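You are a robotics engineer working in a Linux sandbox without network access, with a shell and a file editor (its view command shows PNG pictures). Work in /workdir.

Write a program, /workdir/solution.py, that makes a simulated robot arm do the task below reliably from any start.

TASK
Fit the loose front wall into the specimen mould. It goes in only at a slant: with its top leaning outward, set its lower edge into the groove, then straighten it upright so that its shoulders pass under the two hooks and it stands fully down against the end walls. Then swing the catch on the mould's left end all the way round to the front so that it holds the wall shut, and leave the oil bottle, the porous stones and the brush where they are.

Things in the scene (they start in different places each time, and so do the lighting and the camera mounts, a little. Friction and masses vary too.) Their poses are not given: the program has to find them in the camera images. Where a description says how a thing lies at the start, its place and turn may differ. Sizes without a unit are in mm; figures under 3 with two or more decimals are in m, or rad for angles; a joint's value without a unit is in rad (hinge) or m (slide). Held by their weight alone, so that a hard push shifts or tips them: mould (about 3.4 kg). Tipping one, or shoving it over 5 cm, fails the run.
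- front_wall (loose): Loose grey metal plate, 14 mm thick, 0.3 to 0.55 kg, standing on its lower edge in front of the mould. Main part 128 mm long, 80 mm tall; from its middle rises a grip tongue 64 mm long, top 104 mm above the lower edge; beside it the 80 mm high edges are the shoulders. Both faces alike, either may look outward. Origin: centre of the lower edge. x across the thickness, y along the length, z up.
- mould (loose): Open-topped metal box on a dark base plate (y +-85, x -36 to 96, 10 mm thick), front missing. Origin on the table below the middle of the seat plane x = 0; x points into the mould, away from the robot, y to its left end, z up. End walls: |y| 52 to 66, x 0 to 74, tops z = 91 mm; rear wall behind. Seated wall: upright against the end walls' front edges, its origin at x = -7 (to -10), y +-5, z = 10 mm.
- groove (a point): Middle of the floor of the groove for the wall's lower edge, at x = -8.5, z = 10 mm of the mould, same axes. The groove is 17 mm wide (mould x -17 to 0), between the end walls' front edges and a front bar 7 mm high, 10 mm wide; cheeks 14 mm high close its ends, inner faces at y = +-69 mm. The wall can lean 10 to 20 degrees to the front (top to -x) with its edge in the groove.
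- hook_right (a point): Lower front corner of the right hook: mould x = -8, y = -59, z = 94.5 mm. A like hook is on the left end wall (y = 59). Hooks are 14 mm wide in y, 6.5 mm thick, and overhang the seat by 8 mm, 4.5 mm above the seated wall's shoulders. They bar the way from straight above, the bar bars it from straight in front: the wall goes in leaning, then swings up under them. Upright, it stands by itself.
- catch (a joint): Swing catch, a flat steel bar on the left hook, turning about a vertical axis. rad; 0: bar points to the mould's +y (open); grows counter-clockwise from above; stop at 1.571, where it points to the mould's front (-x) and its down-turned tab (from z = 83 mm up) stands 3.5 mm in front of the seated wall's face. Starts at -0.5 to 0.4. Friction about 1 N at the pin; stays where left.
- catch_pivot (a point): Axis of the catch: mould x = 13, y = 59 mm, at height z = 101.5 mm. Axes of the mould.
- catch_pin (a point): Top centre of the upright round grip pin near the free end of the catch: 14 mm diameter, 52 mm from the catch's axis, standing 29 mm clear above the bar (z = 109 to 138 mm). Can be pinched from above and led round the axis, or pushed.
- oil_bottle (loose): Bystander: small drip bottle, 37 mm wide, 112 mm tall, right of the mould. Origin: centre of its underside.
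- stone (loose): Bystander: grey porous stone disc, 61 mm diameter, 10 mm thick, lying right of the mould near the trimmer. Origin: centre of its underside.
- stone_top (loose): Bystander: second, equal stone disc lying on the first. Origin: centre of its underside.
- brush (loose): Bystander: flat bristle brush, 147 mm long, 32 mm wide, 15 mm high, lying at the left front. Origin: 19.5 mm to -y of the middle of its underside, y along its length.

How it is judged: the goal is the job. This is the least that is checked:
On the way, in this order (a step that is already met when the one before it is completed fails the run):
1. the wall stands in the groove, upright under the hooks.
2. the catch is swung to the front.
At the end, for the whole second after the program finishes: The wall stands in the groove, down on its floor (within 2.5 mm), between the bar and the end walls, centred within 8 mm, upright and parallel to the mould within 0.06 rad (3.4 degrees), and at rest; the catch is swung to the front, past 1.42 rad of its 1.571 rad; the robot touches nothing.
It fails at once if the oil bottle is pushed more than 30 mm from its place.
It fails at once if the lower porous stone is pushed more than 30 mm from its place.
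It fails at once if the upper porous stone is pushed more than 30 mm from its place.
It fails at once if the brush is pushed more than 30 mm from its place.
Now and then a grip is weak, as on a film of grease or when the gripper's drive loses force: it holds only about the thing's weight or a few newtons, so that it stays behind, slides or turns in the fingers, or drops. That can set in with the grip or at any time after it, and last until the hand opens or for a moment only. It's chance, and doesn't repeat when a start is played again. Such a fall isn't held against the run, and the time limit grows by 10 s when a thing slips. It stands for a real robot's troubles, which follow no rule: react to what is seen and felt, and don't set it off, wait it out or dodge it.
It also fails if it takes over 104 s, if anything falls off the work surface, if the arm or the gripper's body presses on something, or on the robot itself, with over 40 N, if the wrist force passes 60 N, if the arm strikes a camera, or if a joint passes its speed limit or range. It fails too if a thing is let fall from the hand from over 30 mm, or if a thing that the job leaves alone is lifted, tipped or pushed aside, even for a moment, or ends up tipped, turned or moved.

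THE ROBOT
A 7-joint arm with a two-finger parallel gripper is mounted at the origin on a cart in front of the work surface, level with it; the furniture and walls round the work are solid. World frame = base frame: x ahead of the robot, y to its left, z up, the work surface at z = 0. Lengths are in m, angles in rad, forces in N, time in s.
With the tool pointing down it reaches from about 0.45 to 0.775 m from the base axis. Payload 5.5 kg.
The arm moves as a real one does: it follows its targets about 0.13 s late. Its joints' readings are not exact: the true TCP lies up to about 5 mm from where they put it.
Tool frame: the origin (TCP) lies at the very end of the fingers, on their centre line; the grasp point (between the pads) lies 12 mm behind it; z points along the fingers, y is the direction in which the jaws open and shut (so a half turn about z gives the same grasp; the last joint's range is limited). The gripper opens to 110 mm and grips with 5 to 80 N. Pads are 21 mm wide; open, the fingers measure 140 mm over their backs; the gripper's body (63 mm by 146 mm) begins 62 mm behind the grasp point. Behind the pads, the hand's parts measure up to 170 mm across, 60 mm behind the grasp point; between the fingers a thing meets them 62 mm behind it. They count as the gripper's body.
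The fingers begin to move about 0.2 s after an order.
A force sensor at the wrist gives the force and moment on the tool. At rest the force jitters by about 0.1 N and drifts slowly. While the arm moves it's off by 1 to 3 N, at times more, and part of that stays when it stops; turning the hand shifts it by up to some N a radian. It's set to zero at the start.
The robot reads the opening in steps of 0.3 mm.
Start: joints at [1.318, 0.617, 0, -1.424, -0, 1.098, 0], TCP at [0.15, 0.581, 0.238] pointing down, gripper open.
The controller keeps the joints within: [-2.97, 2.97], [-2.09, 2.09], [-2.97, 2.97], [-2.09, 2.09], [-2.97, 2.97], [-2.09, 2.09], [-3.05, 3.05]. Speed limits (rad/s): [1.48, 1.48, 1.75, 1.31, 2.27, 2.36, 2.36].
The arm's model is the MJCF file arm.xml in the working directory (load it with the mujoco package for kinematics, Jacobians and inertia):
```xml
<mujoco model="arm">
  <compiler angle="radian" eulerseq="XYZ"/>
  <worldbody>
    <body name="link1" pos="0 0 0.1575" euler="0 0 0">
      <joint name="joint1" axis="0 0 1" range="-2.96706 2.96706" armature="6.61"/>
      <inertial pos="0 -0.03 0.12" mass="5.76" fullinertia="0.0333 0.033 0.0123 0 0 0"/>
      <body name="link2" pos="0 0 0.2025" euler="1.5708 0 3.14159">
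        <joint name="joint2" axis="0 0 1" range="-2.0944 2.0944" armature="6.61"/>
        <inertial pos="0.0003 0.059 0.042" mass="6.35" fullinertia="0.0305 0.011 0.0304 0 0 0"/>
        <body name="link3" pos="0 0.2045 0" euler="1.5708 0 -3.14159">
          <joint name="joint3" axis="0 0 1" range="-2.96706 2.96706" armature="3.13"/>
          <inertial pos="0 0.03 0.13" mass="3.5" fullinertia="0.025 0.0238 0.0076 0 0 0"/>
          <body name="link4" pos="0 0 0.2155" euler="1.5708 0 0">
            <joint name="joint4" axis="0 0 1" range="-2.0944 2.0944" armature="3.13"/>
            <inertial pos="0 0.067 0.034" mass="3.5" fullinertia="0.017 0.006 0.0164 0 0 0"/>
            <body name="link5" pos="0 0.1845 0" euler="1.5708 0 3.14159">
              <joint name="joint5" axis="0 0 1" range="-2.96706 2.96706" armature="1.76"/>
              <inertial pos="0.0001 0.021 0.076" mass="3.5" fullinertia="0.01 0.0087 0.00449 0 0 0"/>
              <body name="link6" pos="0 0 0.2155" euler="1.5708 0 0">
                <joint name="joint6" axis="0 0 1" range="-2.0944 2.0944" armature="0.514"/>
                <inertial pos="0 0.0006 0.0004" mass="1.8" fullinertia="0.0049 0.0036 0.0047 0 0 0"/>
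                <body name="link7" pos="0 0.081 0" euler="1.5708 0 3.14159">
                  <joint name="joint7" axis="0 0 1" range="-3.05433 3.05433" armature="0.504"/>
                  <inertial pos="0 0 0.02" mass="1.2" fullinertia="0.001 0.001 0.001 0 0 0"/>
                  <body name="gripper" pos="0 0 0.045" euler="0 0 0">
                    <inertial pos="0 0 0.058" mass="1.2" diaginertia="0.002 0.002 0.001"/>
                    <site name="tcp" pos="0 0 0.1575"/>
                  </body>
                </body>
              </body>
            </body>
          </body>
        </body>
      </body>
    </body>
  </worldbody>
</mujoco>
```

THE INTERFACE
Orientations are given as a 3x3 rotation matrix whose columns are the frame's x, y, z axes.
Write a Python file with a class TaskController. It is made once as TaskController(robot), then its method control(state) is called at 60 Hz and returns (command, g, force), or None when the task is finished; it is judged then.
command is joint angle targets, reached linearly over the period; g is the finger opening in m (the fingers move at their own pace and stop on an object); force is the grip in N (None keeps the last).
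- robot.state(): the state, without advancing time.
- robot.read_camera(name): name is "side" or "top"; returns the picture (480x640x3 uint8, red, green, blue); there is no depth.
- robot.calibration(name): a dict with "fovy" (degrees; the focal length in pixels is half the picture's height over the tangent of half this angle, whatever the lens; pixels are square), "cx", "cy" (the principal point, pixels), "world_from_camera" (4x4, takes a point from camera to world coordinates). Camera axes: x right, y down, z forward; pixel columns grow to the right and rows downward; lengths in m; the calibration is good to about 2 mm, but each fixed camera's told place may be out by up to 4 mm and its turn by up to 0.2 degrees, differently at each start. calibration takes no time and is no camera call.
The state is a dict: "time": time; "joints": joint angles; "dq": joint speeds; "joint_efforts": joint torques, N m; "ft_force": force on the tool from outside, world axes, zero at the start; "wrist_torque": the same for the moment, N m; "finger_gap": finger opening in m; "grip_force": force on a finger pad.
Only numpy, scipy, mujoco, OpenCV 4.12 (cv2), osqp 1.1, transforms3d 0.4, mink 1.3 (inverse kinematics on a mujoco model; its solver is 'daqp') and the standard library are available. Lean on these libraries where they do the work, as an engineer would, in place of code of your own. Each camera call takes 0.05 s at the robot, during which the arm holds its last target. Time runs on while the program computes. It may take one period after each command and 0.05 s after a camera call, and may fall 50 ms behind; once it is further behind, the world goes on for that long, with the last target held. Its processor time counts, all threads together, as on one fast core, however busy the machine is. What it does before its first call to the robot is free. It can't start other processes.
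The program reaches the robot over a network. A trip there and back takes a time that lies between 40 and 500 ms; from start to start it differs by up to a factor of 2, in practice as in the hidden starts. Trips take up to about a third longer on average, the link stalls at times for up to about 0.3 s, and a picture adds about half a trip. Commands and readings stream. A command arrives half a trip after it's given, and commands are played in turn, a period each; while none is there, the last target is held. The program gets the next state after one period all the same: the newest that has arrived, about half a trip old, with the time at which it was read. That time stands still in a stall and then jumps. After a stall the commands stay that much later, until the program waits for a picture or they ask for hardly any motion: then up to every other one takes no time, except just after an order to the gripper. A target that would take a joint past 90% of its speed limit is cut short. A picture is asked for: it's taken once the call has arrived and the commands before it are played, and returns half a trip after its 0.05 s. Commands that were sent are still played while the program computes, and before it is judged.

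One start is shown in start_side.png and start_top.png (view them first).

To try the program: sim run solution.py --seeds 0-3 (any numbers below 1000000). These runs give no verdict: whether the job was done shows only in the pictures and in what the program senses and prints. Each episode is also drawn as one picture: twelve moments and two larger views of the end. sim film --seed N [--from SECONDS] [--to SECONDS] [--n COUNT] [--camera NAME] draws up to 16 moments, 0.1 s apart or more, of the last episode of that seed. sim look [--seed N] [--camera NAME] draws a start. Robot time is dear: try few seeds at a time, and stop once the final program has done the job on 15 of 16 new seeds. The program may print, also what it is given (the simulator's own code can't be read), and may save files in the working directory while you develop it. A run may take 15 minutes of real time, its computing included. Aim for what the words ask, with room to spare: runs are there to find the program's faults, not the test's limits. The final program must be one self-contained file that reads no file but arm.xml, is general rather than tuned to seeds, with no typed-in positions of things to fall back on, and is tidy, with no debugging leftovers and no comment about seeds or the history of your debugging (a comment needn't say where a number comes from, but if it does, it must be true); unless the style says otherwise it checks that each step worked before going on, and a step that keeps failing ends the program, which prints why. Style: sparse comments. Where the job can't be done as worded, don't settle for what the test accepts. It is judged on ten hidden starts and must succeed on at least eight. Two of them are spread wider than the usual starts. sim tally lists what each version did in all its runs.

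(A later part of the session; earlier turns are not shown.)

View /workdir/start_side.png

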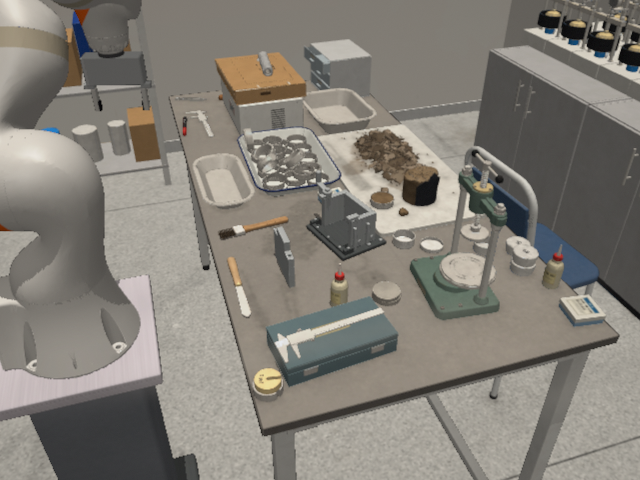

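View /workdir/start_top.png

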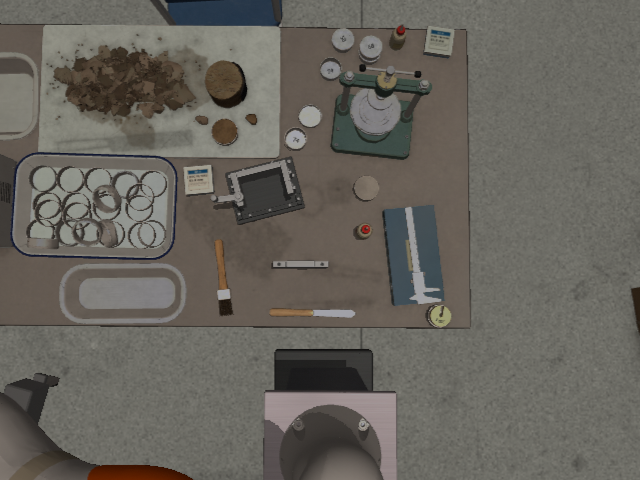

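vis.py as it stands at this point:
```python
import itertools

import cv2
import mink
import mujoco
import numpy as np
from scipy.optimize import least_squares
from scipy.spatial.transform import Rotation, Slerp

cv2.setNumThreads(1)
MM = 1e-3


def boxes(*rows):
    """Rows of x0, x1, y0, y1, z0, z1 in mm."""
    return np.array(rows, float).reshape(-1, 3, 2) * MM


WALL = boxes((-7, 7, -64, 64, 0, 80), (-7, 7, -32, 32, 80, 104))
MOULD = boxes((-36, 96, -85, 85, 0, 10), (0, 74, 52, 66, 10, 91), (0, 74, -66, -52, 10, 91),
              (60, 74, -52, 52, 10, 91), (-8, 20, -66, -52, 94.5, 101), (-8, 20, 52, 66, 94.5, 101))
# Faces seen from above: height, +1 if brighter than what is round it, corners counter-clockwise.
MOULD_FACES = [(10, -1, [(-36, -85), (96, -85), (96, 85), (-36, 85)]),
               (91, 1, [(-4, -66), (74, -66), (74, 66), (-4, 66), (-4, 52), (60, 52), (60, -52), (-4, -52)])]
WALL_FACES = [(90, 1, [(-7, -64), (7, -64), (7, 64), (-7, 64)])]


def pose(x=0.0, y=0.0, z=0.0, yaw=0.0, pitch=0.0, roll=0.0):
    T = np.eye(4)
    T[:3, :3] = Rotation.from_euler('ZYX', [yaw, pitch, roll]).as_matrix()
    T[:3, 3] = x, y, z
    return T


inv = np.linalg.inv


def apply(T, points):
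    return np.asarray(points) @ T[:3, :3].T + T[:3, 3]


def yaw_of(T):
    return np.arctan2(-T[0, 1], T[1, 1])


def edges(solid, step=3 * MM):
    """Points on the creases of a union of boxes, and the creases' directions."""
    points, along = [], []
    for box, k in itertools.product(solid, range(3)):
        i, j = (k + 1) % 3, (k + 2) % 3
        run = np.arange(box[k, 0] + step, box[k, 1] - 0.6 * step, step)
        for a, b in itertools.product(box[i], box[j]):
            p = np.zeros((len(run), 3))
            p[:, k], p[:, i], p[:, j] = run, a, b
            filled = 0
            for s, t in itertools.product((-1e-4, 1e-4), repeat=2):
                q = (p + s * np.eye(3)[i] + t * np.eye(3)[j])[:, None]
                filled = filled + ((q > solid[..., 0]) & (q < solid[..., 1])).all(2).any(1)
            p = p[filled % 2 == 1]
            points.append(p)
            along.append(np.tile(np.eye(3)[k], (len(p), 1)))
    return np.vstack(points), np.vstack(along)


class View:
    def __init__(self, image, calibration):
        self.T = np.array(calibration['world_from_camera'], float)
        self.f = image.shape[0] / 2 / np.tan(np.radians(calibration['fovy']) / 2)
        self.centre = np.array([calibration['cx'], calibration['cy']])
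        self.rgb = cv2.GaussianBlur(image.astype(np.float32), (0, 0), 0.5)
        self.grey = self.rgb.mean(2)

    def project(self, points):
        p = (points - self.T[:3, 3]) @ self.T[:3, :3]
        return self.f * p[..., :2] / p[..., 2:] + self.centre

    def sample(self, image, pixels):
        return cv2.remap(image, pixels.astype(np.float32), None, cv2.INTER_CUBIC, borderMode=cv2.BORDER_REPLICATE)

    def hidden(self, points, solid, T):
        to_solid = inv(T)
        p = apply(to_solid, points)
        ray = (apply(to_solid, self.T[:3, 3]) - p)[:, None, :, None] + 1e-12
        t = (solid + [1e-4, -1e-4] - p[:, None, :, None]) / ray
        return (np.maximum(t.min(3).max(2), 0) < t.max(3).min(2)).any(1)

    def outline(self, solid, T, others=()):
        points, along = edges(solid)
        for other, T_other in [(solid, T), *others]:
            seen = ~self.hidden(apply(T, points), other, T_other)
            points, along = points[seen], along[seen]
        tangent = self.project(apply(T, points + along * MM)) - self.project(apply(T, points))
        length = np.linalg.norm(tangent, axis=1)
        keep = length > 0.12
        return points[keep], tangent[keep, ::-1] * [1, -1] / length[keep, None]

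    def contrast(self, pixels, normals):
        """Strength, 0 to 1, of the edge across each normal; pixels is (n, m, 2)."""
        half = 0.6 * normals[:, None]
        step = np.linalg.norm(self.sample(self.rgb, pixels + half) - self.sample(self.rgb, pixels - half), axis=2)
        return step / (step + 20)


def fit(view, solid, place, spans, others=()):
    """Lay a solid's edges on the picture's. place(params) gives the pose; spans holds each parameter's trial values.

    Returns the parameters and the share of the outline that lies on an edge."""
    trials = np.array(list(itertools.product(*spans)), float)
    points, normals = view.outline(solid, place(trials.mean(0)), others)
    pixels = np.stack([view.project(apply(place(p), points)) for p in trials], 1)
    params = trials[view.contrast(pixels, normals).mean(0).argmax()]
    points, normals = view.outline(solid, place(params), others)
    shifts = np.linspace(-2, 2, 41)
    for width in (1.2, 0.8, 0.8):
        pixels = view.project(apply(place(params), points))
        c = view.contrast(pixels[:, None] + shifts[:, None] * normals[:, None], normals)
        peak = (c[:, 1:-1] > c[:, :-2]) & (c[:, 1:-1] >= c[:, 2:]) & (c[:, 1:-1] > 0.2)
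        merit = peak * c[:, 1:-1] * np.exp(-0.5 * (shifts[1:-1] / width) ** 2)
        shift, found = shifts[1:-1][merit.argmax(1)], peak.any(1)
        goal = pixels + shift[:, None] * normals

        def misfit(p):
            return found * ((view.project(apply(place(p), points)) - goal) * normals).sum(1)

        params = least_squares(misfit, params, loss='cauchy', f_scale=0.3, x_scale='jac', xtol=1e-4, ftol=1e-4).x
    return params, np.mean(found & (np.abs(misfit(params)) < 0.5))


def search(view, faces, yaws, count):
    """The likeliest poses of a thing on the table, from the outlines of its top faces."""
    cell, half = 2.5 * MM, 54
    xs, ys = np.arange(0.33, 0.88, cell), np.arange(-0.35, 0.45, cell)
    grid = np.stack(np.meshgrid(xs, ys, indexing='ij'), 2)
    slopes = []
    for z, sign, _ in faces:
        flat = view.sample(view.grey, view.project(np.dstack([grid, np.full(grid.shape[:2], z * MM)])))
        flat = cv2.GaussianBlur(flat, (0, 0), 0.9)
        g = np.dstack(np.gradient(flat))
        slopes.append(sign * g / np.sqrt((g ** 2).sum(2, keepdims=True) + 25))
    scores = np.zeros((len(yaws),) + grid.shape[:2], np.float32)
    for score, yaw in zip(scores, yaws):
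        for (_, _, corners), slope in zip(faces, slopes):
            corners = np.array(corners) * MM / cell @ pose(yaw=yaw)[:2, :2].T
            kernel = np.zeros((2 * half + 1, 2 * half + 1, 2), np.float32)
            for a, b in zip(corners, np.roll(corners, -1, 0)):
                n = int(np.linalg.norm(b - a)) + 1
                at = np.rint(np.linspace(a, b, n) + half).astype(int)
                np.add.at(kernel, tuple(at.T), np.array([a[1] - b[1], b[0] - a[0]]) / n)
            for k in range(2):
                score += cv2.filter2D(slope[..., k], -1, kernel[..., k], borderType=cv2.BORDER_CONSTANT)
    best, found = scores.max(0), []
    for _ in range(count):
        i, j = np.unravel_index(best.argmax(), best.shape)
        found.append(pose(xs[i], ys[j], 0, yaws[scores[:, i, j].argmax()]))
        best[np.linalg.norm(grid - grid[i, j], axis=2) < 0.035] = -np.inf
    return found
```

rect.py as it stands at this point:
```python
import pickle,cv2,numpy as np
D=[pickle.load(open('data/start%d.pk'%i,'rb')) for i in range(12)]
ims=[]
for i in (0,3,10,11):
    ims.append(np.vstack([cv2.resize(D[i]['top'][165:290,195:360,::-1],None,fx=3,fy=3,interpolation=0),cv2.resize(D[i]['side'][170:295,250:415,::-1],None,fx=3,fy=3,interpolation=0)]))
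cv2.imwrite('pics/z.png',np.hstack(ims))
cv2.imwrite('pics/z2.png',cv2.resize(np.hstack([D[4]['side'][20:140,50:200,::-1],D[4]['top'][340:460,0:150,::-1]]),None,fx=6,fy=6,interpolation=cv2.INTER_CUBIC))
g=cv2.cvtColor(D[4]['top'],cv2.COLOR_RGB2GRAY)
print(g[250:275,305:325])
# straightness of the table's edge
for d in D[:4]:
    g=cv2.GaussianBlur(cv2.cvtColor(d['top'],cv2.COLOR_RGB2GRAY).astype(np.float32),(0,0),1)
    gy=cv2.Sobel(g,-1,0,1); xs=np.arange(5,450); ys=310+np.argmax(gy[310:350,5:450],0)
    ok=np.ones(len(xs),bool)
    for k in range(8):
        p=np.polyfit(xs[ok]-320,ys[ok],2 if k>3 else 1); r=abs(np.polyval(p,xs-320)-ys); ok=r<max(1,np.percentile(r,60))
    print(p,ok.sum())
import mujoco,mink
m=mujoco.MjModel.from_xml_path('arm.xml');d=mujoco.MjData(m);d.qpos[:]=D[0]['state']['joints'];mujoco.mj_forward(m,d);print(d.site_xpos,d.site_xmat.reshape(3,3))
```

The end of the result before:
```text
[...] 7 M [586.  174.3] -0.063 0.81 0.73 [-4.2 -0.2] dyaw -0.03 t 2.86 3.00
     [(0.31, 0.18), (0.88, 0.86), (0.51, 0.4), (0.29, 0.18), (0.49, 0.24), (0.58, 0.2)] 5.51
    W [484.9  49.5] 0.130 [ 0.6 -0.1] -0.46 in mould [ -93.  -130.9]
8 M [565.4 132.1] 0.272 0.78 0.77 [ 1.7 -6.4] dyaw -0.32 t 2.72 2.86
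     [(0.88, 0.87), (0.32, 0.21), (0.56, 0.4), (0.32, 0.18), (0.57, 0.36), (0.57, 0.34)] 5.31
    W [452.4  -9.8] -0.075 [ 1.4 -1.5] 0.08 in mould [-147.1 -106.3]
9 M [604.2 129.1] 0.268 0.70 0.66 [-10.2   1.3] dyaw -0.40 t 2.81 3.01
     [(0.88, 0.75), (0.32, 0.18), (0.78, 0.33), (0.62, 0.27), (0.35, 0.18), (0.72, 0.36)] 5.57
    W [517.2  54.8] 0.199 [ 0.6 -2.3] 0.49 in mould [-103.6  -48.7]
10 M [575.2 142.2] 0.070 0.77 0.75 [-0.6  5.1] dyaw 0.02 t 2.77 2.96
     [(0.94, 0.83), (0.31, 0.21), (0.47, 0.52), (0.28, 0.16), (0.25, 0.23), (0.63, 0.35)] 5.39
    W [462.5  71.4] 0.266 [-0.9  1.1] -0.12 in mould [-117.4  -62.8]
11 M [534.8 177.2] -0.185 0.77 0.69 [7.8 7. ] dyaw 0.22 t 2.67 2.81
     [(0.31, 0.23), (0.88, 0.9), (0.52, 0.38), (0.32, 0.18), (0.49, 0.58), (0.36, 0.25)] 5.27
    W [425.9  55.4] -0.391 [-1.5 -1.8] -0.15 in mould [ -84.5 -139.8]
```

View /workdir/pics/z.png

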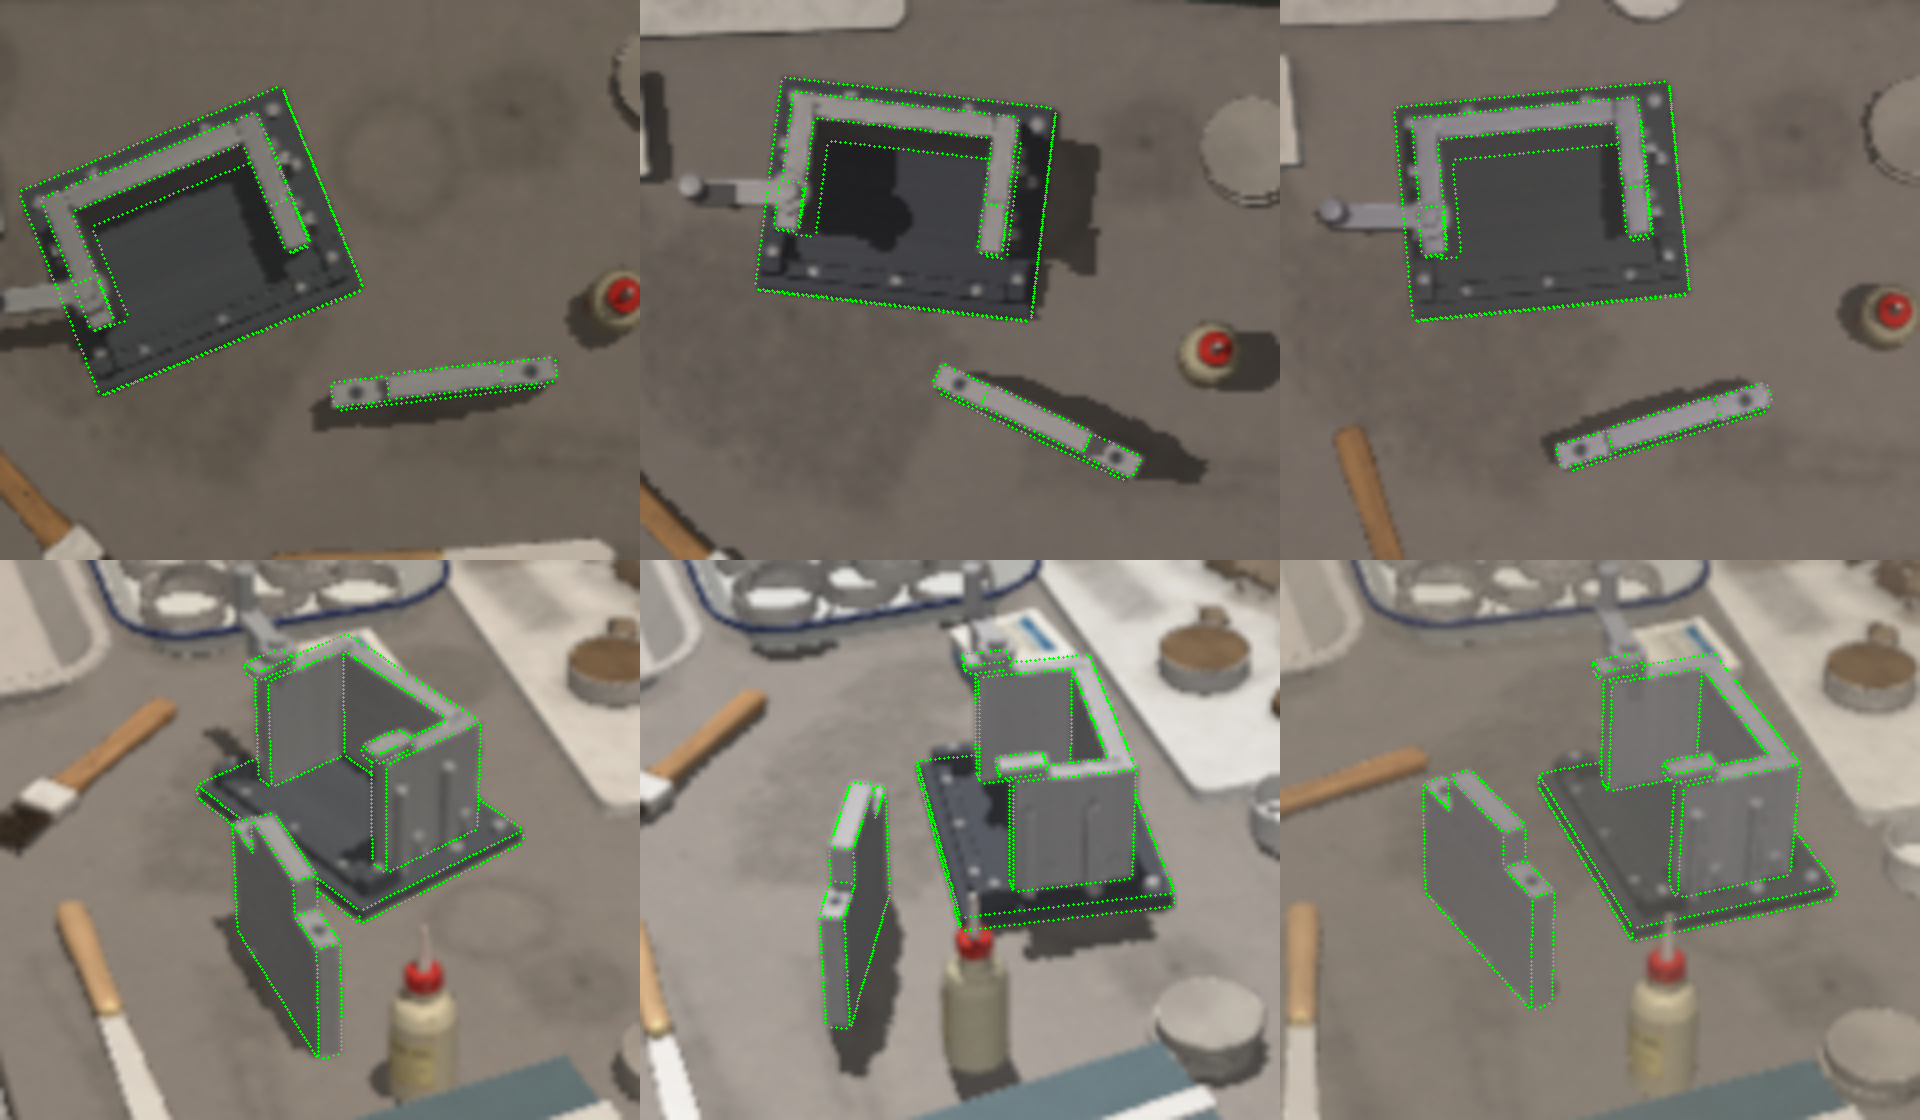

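```bash
cd /workdir; python - <<'E'
s=open('vis.py').read()
s=s[:s.index('def search(')]+'''def search(view, faces, yaws, count, skip=None):
    """The likeliest poses of a thing on the table, from the outlines of its top faces."""
    cell = 2.5 * MM
    xs, ys = 0.30 + cell * np.arange(216), -0.30 + cell * np.arange(320)
    grid = np.stack(np.meshgrid(xs, ys, indexing='ij'), 2)
    spectra = []
    for z, sign, _ in faces:
        plane = np.dstack([grid, np.full(grid.shape[:2], z * MM)])
        gx, gy = np.gradient(cv2.GaussianBlur(view.sample(view.grey, view.project(plane)), (0, 0), 0.9))
        spectra.append(fft2(sign * (gx + 1j * gy) / np.sqrt(gx ** 2 + gy ** 2 + 9)))
    scores = []
    for yaw in yaws:
        total = 0
        for (_, _, corners), spectrum in zip(faces, spectra):
            corners = np.array(corners) @ [1, 1j] * np.exp(1j * yaw) * MM / cell
            kernel = np.zeros_like(spectrum)
            for a, b in zip(corners, np.roll(corners, -1)):
                at = np.round(np.linspace(a, b, int(abs(b - a)) + 1))
                np.add.at(kernel, (at.real.astype(int), at.imag.astype(int)), 1j * (b - a) / len(at))
            total = total + spectrum * fft2(kernel).conj()
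        scores.append(ifft2(total).real)
    scores = np.array(scores)
    best, found = scores.max(0), []
    if skip is not None:
        best[skip(grid)] = -np.inf
    for _ in range(count):
        i, j = np.unravel_index(best.argmax(), best.shape)
        found.append(pose(xs[i], ys[j], 0, yaws[scores[:, i, j].argmax()]))
        best[np.linalg.norm(grid - grid[i, j], axis=2) < 0.035] = -np.inf
    return found
'''
s=s.replace("from scipy.optimize","from scipy.fft import fft2, ifft2\nfrom scipy.optimize")
open('vis.py','w').write(s)
E
cat > t2.py <<'E'
from vis import *
import pickle,time
np.set_printoptions(precision=2,suppress=True)
sp=np.arange(-3,3.1,1.5)*MM; wide=np.arange(-14,14.1,2)*MM
pl=lambda T:(lambda p:T@pose(p[0],p[1],0,*p[2:]))
acc={}
def rect(v,T,o,a,b,n,m):
    g=np.array(o)+np.arange(n)[:,None,None]*np.array(a)*.25+np.arange(m)[None,:,None]*np.array(b)*.25
    return v.sample(v.grey,v.project(apply(T,g*MM)))
for i in range(12):
    d=pickle.load(open('data/start%d.pk'%i,'rb'))
    top,side=View(d['top'],d['ctop']),View(d['side'],d['cside'])
    t=time.time()
    M=search(top,MOULD_FACES,np.arange(-1,1.01,.05),1)[0]; t1=time.time()-t
    p,sc=fit(top,MOULD,pl(M),[sp,sp,[-.025,0,.025]]); M=pl(M)(p)
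    p,sc2=fit(side,MOULD,pl(M),[wide,wide,[0]]); Ms=pl(M)(p)
    for k,v,T,a in (('t91',top,M,([110,130,91],[-1,0,0],[0,-1,0],640,920)),('t10',top,M,([110,130,10],[-1,0,0],[0,-1,0],640,920)),('s91',side,Ms,([110,130,91],[-1,0,0],[0,-1,0],640,920)),('sy',side,Ms,([-60,-66,140],[0,0,-1],[1,0,0],640,920))):
        acc.setdefault(k,[]).append(rect(v,T,*a))
    print(i,t1,[np.round(w[:2,3],3) for w in search(top,WALL_FACES,np.arange(-1.55,1.6,.05),4)])
im={k:cv2.cvtColor((np.mean(v,0)*1.4).clip(0,255).astype(np.uint8),cv2.COLOR_GRAY2BGR) for k,v in acc.items()}
for k,I in im.items():
    if k!='sy':
        for x in (96,74,60,0,-8,-17,-27,-36): I[(110-x)*4,::4]=(0,255,0)
        for y in (85,66,52,-52,-66,-85): I[::4,(130-y)*4]=(0,255,0)
    else:
        for z in (10,91,94.5,101): I[int((140-z)*4),::4]=(0,255,0)
        for x in (-8,0,74): I[::4,(x+60)*4]=(0,255,0)
cv2.imwrite('pics/z.png',np.vstack([np.hstack([im['t91'],im['t10']]),np.hstack([im['s91'],im['sy']])]))
E
OMP_NUM_THREADS=1 python t2.py
```

View /workdir/pics/z.png

```text
0 0.5657787322998047 [array([ 0.52, -0.18]), array([0.38, 0.01]), array([0.47, 0.04]), array([0.6, 0.2])]
1 0.15759968757629395 [array([0.47, 0.07]), array([ 0.53, -0.18]), array([ 0.35, -0.01]), array([0.33, 0.43])]
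2 0.3103783130645752 [array([ 0.45, -0.01]), array([ 0.53, -0.18]), array([0.32, 0.43]), array([0.35, 0.01])]
3 0.12698698043823242 [array([ 0.53, -0.18]), array([0.47, 0.06]), array([ 0.35, -0.01]), array([0.33, 0.43])]
4 0.12354016304016113 [array([ 0.52, -0.18]), array([ 0.47, -0.01]), array([0.34, 0.01]), array([0.32, 0.43])]
5 0.1328563690185547 [array([0.46, 0.04]), array([ 0.52, -0.18]), array([ 0.34, -0.03]), array([ 0.48, -0.18])]
6 0.14116168022155762 [array([0.47, 0.1 ]), array([ 0.53, -0.18]), array([0.63, 0.15]), array([ 0.37, -0.01])]
7 0.12773966789245605 [array([ 0.53, -0.18]), array([0.48, 0.05]), array([ 0.37, -0.03]), array([0.33, 0.43])]
8 0.12394046783447266 [array([ 0.45, -0.01]), array([ 0.52, -0.18]), array([0.63, 0.15]), array([ 0.35, -0.01])]
9 0.11802101135253906 [array([0.52, 0.05]), array([ 0.53, -0.18]), array([0.37, 0.02]), array([0.67, 0.15])]
10 0.1276261806488037 [array([0.46, 0.07]), array([ 0.53, -0.18]), array([ 0.34, -0.  ]), array([0.33, 0.43])]
11 0.13419365882873535 [array([0.42, 0.06]), array([ 0.52, -0.18]), array([ 0.34, -0.01]), array([0.6 , 0.17])]
```

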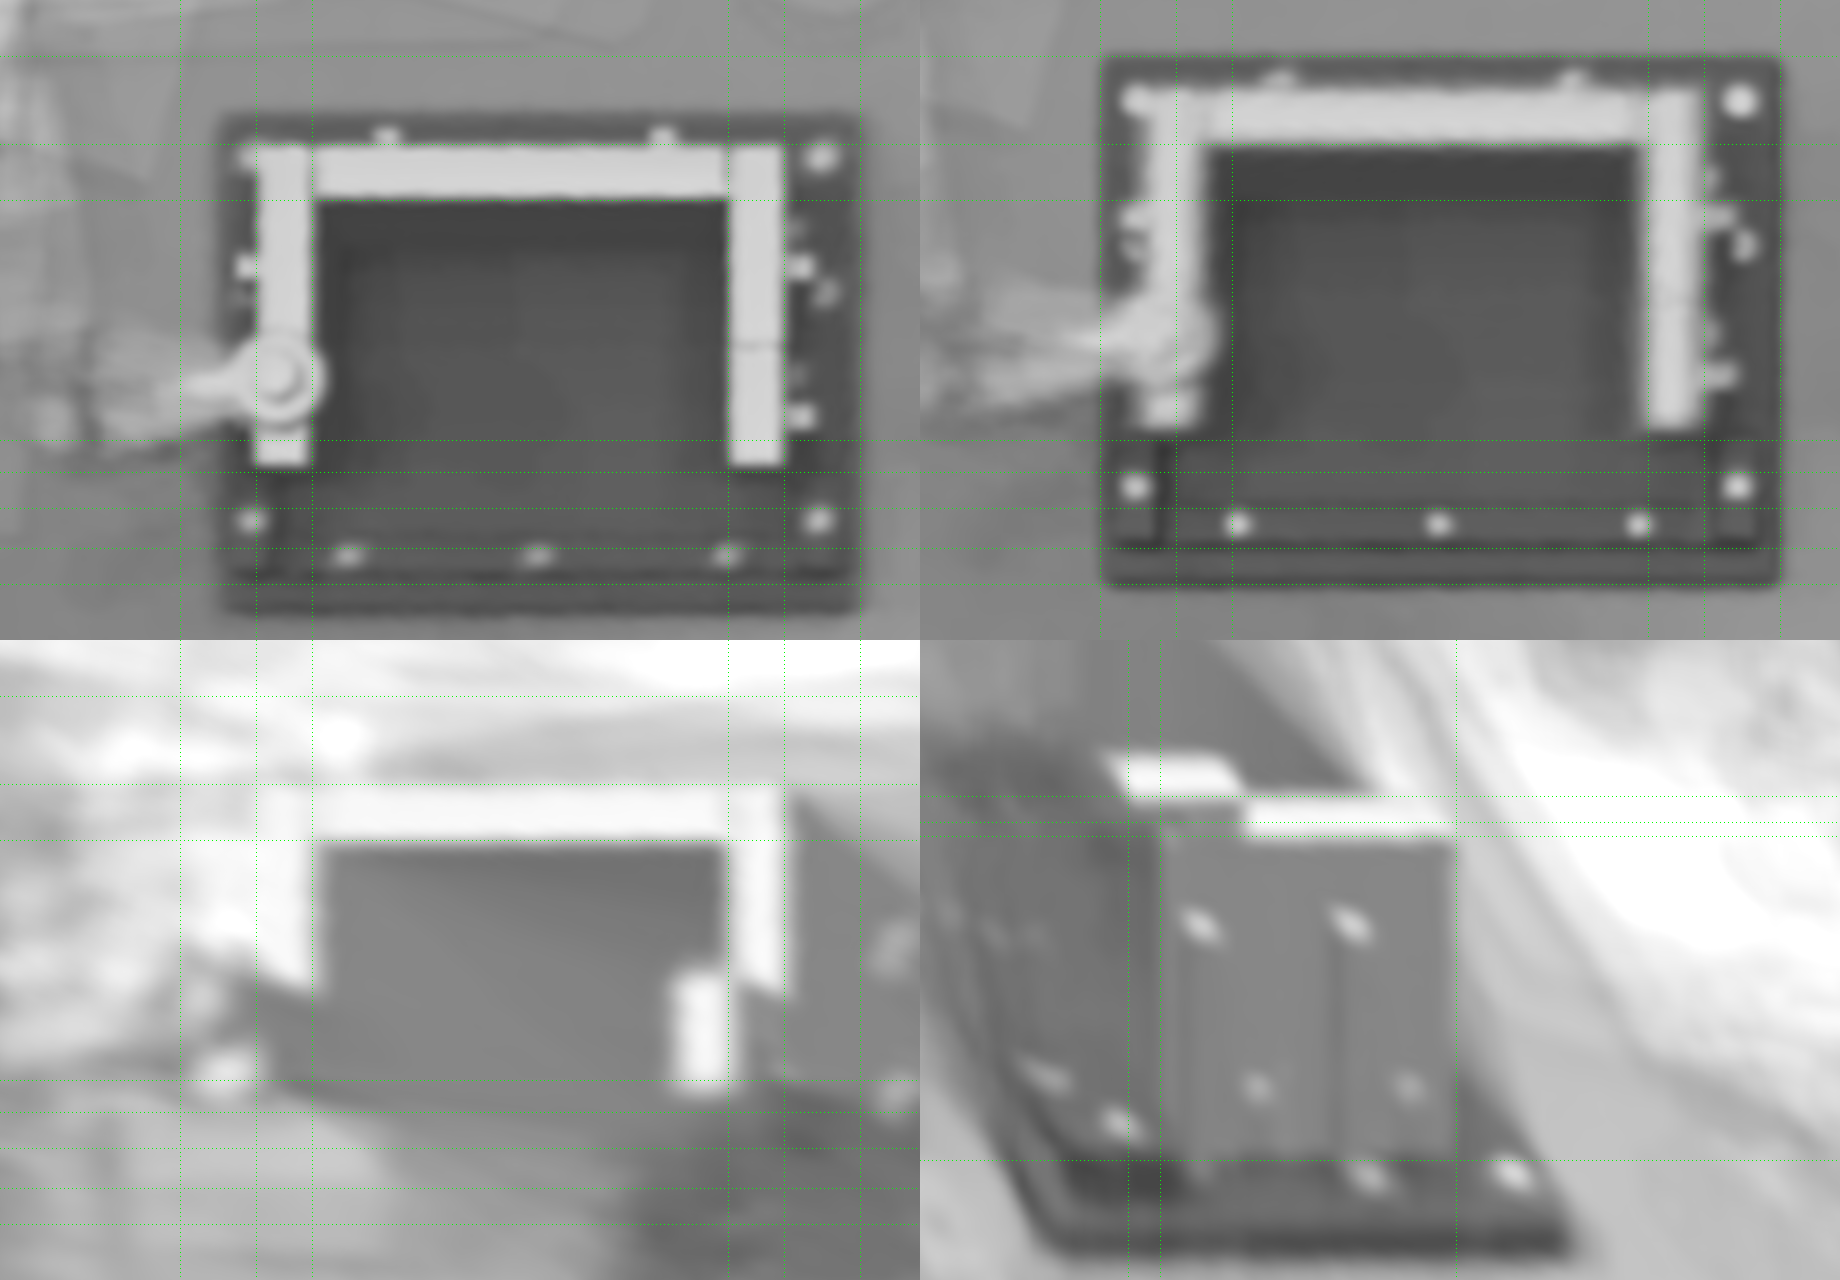

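```bash
cd /workdir; python - <<'E'
s=open('vis.py').read()
old=s[s.index("        tangent = self.project"):s.index("    def contrast")]
s=s.replace(old,'''        world = apply(T, points)
        pixels = self.project(world)
        tangent = self.project(apply(T, points + along * MM)) - pixels
        length = np.linalg.norm(tangent, axis=1)
        normals = tangent[:, ::-1] * [1, -1] / length[:, None]
        # Of two parallel edges too close to tell apart, the upper one is kept.
        close = (cdist(pixels, pixels) < 2) & (np.abs(normals @ normals.T) > 0.98) & (along @ along.T > 0)
        rival = close & (cdist(points, points) > 3.5 * MM) & (world[:, 2] > world[:, 2:] + 3 * MM)
        keep = (length > 0.12) & ~rival.any(1)
        return points[keep], normals[keep]

''').replace("from scipy.spatial.transform","from scipy.spatial.distance import cdist\nfrom scipy.spatial.transform")
open('vis.py','w').write(s)
E
OMP_NUM_THREADS=1 python t1.py
cat > arm.py <<'E'


class Arm:
    def __init__(self):
        self.model = mujoco.MjModel.from_xml_path('arm.xml')
        self.config = mink.Configuration(self.model)
        self.task = mink.FrameTask('tcp', 'site', position_cost=1.0, orientation_cost=0.5)
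        self.posture = mink.PostureTask(self.model, cost=[0, 0, 0.02, 0, 0, 0, 0])
        self.posture.set_target(np.zeros(7))
        self.limits = [mink.ConfigurationLimit(self.model, min_distance_from_limits=0.015)]

    def forward(self, q):
        self.config.update(q)
        return self.config.get_transform_frame_to_world('tcp', 'site').as_matrix()

    def solve(self, T, q, steps=2):
        self.config.update(q)
        self.task.set_target(mink.SE3.from_matrix(T))
        for _ in range(steps):
            v = mink.solve_ik(self.config, [self.task, self.posture], 1.0, 'daqp', damping=1e-6, limits=self.limits)
            self.config.integrate_inplace(v / max(1.0, np.abs(v).max() / 0.3), 1.0)
        return self.config.q.copy()


DT = 1 / 60
# The tool pointing down with its jaws along x.
DOWN = np.array([[0, -1, 0, 0], [-1, 0, 0, 0], [0, 0, -1, 0], [0, 0, 0, 1.0]])


def between(A, B):
    turn = Rotation.from_matrix(A[:3, :3].T @ B[:3, :3]).as_rotvec()

    def at(s):
        T = A + s * (B - A)
        T[:3, :3] = A[:3, :3] @ Rotation.from_rotvec(s * turn).as_matrix()
        return T
    return at, np.linalg.norm(B[:3, 3] - A[:3, 3]), np.linalg.norm(turn)


def ease(seconds):
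    s = np.linspace(0, 1, int(seconds / DT) + 2)[1:]
    return s * s * (3 - 2 * s)
E
cat > ex1.py <<'E'

import pickle,time
class TaskController:
    def __init__(self, robot):
        self.arm=Arm(); self.robot=robot; self.s=robot.state(); self.q=self.s['joints'].copy(); self.T=self.arm.forward(self.q)
        self.gap,self.force=.11,20; self.job=self.run(); self.log=[]; self.pics=[]; self.tag=''
    def control(self,s):
        self.s=s
        try: next(self.job)
        except StopIteration:
            pickle.dump((self.log,self.pics),open('data/ex%d.pk'%time.time(),'wb')); return None
        self.log.append((self.tag,s,self.q.copy()))
        return self.q,self.gap,self.force
    def look(self,n):
        im=self.robot.read_camera(n); c=self.robot.calibration(n); self.pics.append((self.tag,n,im,c,self.robot.state(),self.q.copy())); return View(im,c)
    def wait(self,t):
        for _ in range(int(t/DT)): yield
    def go(self,T,t):
        at=between(self.T,T)[0]
        for s in ease(t):
            self.T=at(s); self.q=self.arm.solve(self.T,self.q); yield
    def swing(self,T,t):
        q0=self.q; q1=self.arm.solve(T,q0,40)
        for s in ease(t):
            self.q=q0+s*(q1-q0); yield
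        self.T=T
    def probe(self,d,dist,v=.003,thr=4):
        f0=self.s['ft_force']; d=np.array(d)
        for k in range(int(dist/v/DT)):
            self.T=pose(*(d*v*DT))@self.T; self.q=self.arm.solve(self.T,self.q); yield
            if (f0-self.s['ft_force'])@d>thr: break
    def run(self):
        top=self.look('top'); side=self.look('side')
        sp=np.arange(-3,3.1,1.5)*MM; wide=np.arange(-14,14.1,2)*MM
        pl=lambda T:(lambda p:T@pose(p[0],p[1],0,*p[2:]))
        M=search(top,MOULD_FACES,np.arange(-1,1.01,.05),1)[0]
        p,sc=fit(top,MOULD,pl(M),[sp,sp,[-.025,0,.025]]); M=pl(M)(p)
        p,sc2=fit(side,MOULD,pl(M),[wide,wide,[0]]); Ms=pl(M)(p)
        res=[]
        for W in search(top,WALL_FACES,np.arange(-1.55,1.6,.05),4):
            p,sc=fit(top,WALL,pl(W),[sp,sp,[-.025,0,.025]]); W=pl(W)(p)
            p,sc2=fit(side,WALL,pl(Ms@inv(M)@W),[sp,sp,[0]]); res.append((sc+sc2,W))
        W=max(res,key=lambda r:r[0])[1]
        self.gap=.06
        self.tag='cal'
        yield from self.swing(pose(W[0,3],W[1,3]-.02,.19,roll=-.6)@DOWN,2.5); yield from self.wait(.8)
        self.look('top'); self.look('side')
        self.tag='hover'
        yield from self.go(W@pose(z=.135)@DOWN,1.3); yield from self.wait(.8)
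        self.look('side');self.look('top')
        self.tag='down'
        yield from self.go(W@pose(z=.062)@DOWN,1.2); yield from self.wait(.6)
        self.tag='grip'; self.gap=0; self.force=60; yield from self.wait(1.8)
        self.look('side')
        self.tag='lift'; yield from self.go(W@pose(z=.062+.028)@DOWN,1); yield from self.wait(1)
        self.look('side')
        self.tag='lower'; yield from self.go(W@pose(z=.062+.004)@DOWN,1); yield from self.wait(1)
        self.tag='probez'; yield from self.probe([0,0,-1],.008); yield from self.wait(1)
        self.tag='lift2'; yield from self.go(W@pose(z=.062+.03)@DOWN,1)
        G=pose(z=.062)@DOWN
        self.tag='carry'; yield from self.go(M@pose(x=-.05,z=.03)@G,2)
        self.tag='lean'; yield from self.go(M@pose(x=-.022,z=.03,pitch=-.25)@G,1.5); yield from self.wait(1)
        self.look('side'); self.look('top')
        self.tag='probex'; yield from self.probe(M[:3,0],.025); yield from self.wait(1)
        self.look('side')
E
cat vis.py arm.py ex1.py > explore.py; sim run explore.py --seeds 3
```

```text
0 M [537.6 174.2] 0.367 0.84 0.68 [ 4.8 -9.3] dyaw -0.35 t 0.18 0.34
     [(0.32, 0.23), (0.66, 0.27), (0.81, 0.91), (0.5, 0.41), (0.34, 0.21), (0.48, 0.39)] 0.84
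    W [475.   35.8] 0.104 [0.9 0. ] 0.01 in mould [-108.1 -106.7]
1 M [585.2  99.1] -0.192 0.77 0.77 [-6.2 -1.6] dyaw 0.08 t 0.13 0.28
     [(0.92, 0.72), (0.3, 0.18), (0.5, 0.29), (0.46, 0.42), (0.41, 0.42), (0.32, 0.14)] 0.82
    W [465.2  74.5] 0.173 [ 1.1 -0.6] -0.31 in mould [-113.1  -47. ]
2 M [565.3 136.8] 0.150 0.80 0.68 [ 1.4 -2.9] dyaw -0.10 t 0.13 0.28
     [(0.88, 0.82), (0.29, 0.25), (0.52, 0.32), (0.6, 0.29), (0.38, 0.45), (0.37, 0.17)] 0.72
    W [453.5  -8. ] -0.297 [-0.4  0.9] 0.30 in mould [-132.2 -126.5]
3 M [586.5 138.5] -0.146 0.81 0.69 [-1.8  6.7] dyaw -0.02 t 0.12 0.27
     [(0.31, 0.2), (0.97, 0.86), (0.61, 0.34), (0.47, 0.41), (0.61, 0.42), (0.33, 0.44)] 0.70
    W [473.9  56.8] -0.467 [ 1.1 -2.1] 0.11 in mould [-99.6 -97.1]
4 M [599.1 139.4] -0.029 0.85 0.65 [0.3 3.2] dyaw 0.01 t 0.12 0.28
     [(0.31, 0.23), (0.87, 0.94), (0.71, 0.42), (0.36, 0.42), (0.31, 0.18), (0.69, 0.42)] 0.70
    W [469.3 -10. ] -0.455 [ 0.2 -1.3] 0.17 in mould [-125.4 -153.1]
5 M [571.6 116. ] 0.088 0.76 0.78 [ 2.7 -3.4] dyaw -0.10 t 0.13 0.28
     [(0.82, 0.84), (0.29, 0.23), (0.51, 0.4), (0.3, 0.21), (0.46, 0.46), (0.43, 0.45)] 0.74
    W [461.8  46.7] -0.077 [-0.7 -2.8] 0.46 in mould [-115.5  -59.3]
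6 M [567.  149.1] 0.024 0.61 0.77 [3.6 4.9] dyaw -0.39 t 0.12 0.27
     [(0.88, 0.82), (0.23, 0.23), (0.25, 0.44), (0.63, 0.24), (0.27, 0.18), (0.33, 0.48)] 0.71
    W [470.2 107. ] -0.143 [ 0.7 -2.1] -0.04 in mould [-97.7 -39.7]
7 M [586.  174.3] -0.063 0.79 0.65 [-4.8 -0.4] dyaw 0.48 t 0.12 0.27
     [(0.28, 0.24), (0.82, 0.88), (0.56, 0.23), (0.47, 0.48), (0.31, 0.18), (0.51, 0.34)] 0.71
    W [485.   49.6] 0.131 [-0.   0.8] -0.98 in mould [ -92.9 -130.8]
8 M [565.5 132.3] 0.272 0.79 0.80 [ 1.6 -6.6] dyaw -0.33 t 0.13 0.28
     [(0.83, 0.9), (0.34, 0.21), (0.57, 0.35), (0.66, 0.41), (0.36, 0.49), (0.32, 0.22)] 0.84
    W [452.7  -9.5] -0.075 [ 1.2 -1.7] 0.11 in mould [-146.8 -106.2]
9 M [604.4 129.3] 0.267 0.74 0.68 [-10.5   1. ] dyaw -0.19 t 0.13 0.28
     [(0.87, 0.71), (0.32, 0.21), (0.71, 0.24), (0.78, 0.37), (0.76, 0.38), (0.35, 0.2)] 0.74
    W [517.2  54.7] 0.198 [ 0.8 -1.6] 0.30 in mould [-103.8  -49.1]
10 M [575.3 142.1] 0.071 0.75 0.75 [-0.8  5.1] dyaw -0.17 t 0.13 0.29
     [(0.95, 0.82), (0.29, 0.21), (0.69, 0.48), (0.51, 0.4), (0.45, 0.48), (0.28, 0.15)] 0.74
    W [462.7  71.4] 0.266 [-0.8  0.7] 0.04 in mould [-117.3  -62.5]
11 M [534.8 177.1] -0.183 0.80 0.70 [7.6 7.3] dyaw -0.11 t 0.13 0.28
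     [(0.97, 0.89), (0.31, 0.24), (0.69, 0.49), (0.55, 0.46), (0.38, 0.53), (0.68, 0.61)] 0.73
    W [425.6  55.5] -0.390 [ 0.1 -2.3] 0.05 in mould [ -85.2 -139.4]
seed 3: stopped at 19.49 s: the force at the wrist passed 60 N (19.49 s, 0.58 s of it while the program computed)
  peaks (forces smoothed over 0.04 s; joint_speed as a share of its limit): {'wrist_N': 60.0, 'joint_speed': 0.41}
seed 3 drawn, picture: /workdir/pics/film_13_3.png
1 run
```

View /workdir/pics/film_13_3.png

```bash
cd /workdir; ls data
```

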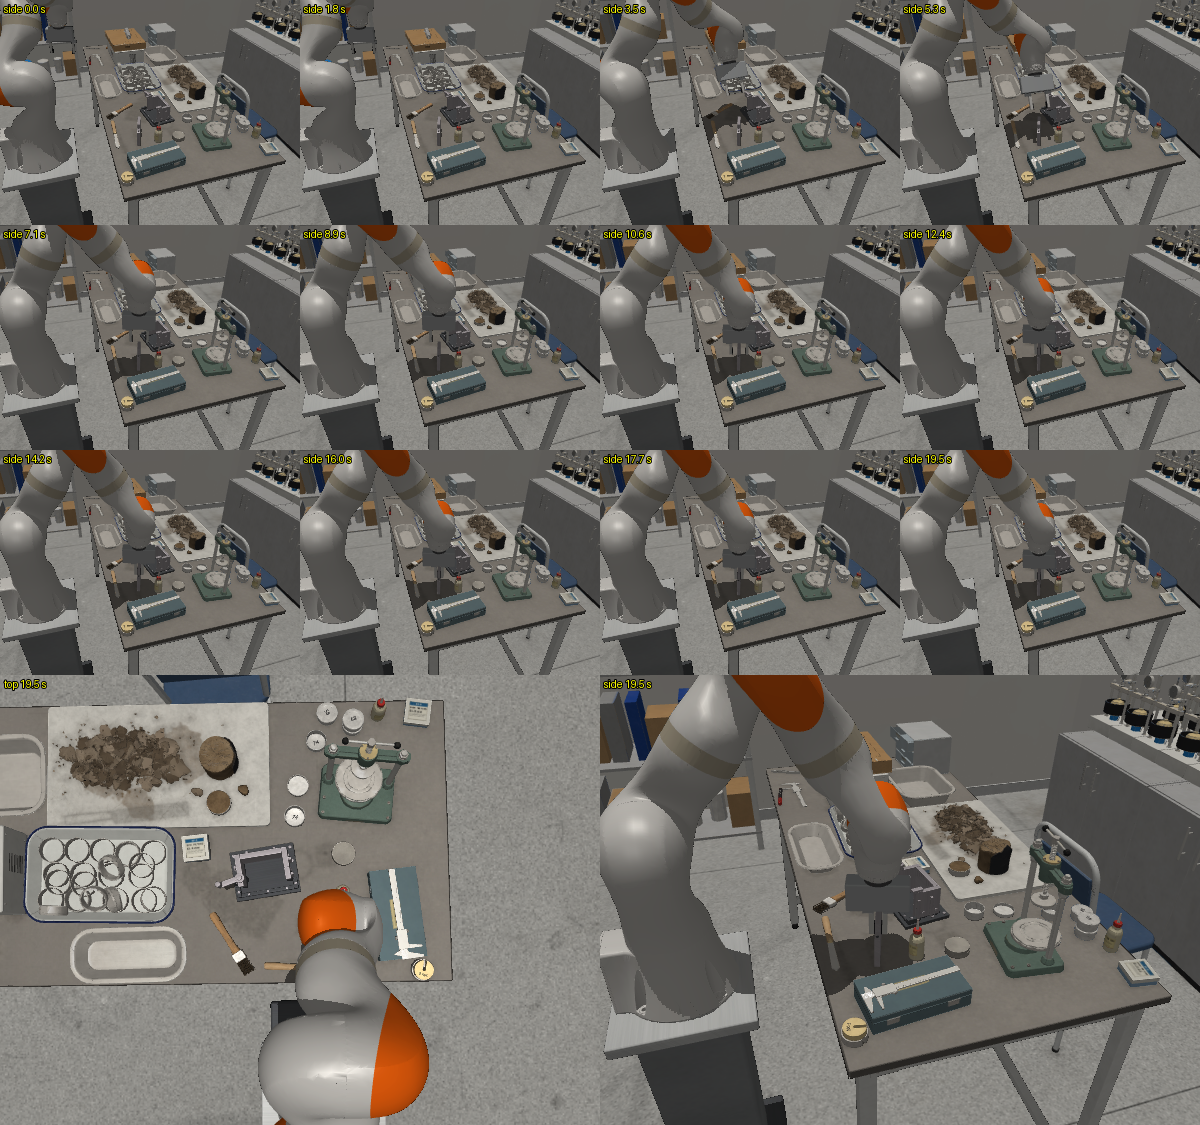

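```text
start0.pk
start1.pk
start10.pk
start11.pk
start2.pk
start3.pk
start4.pk
start5.pk
start6.pk
start7.pk
start8.pk
start9.pk
```

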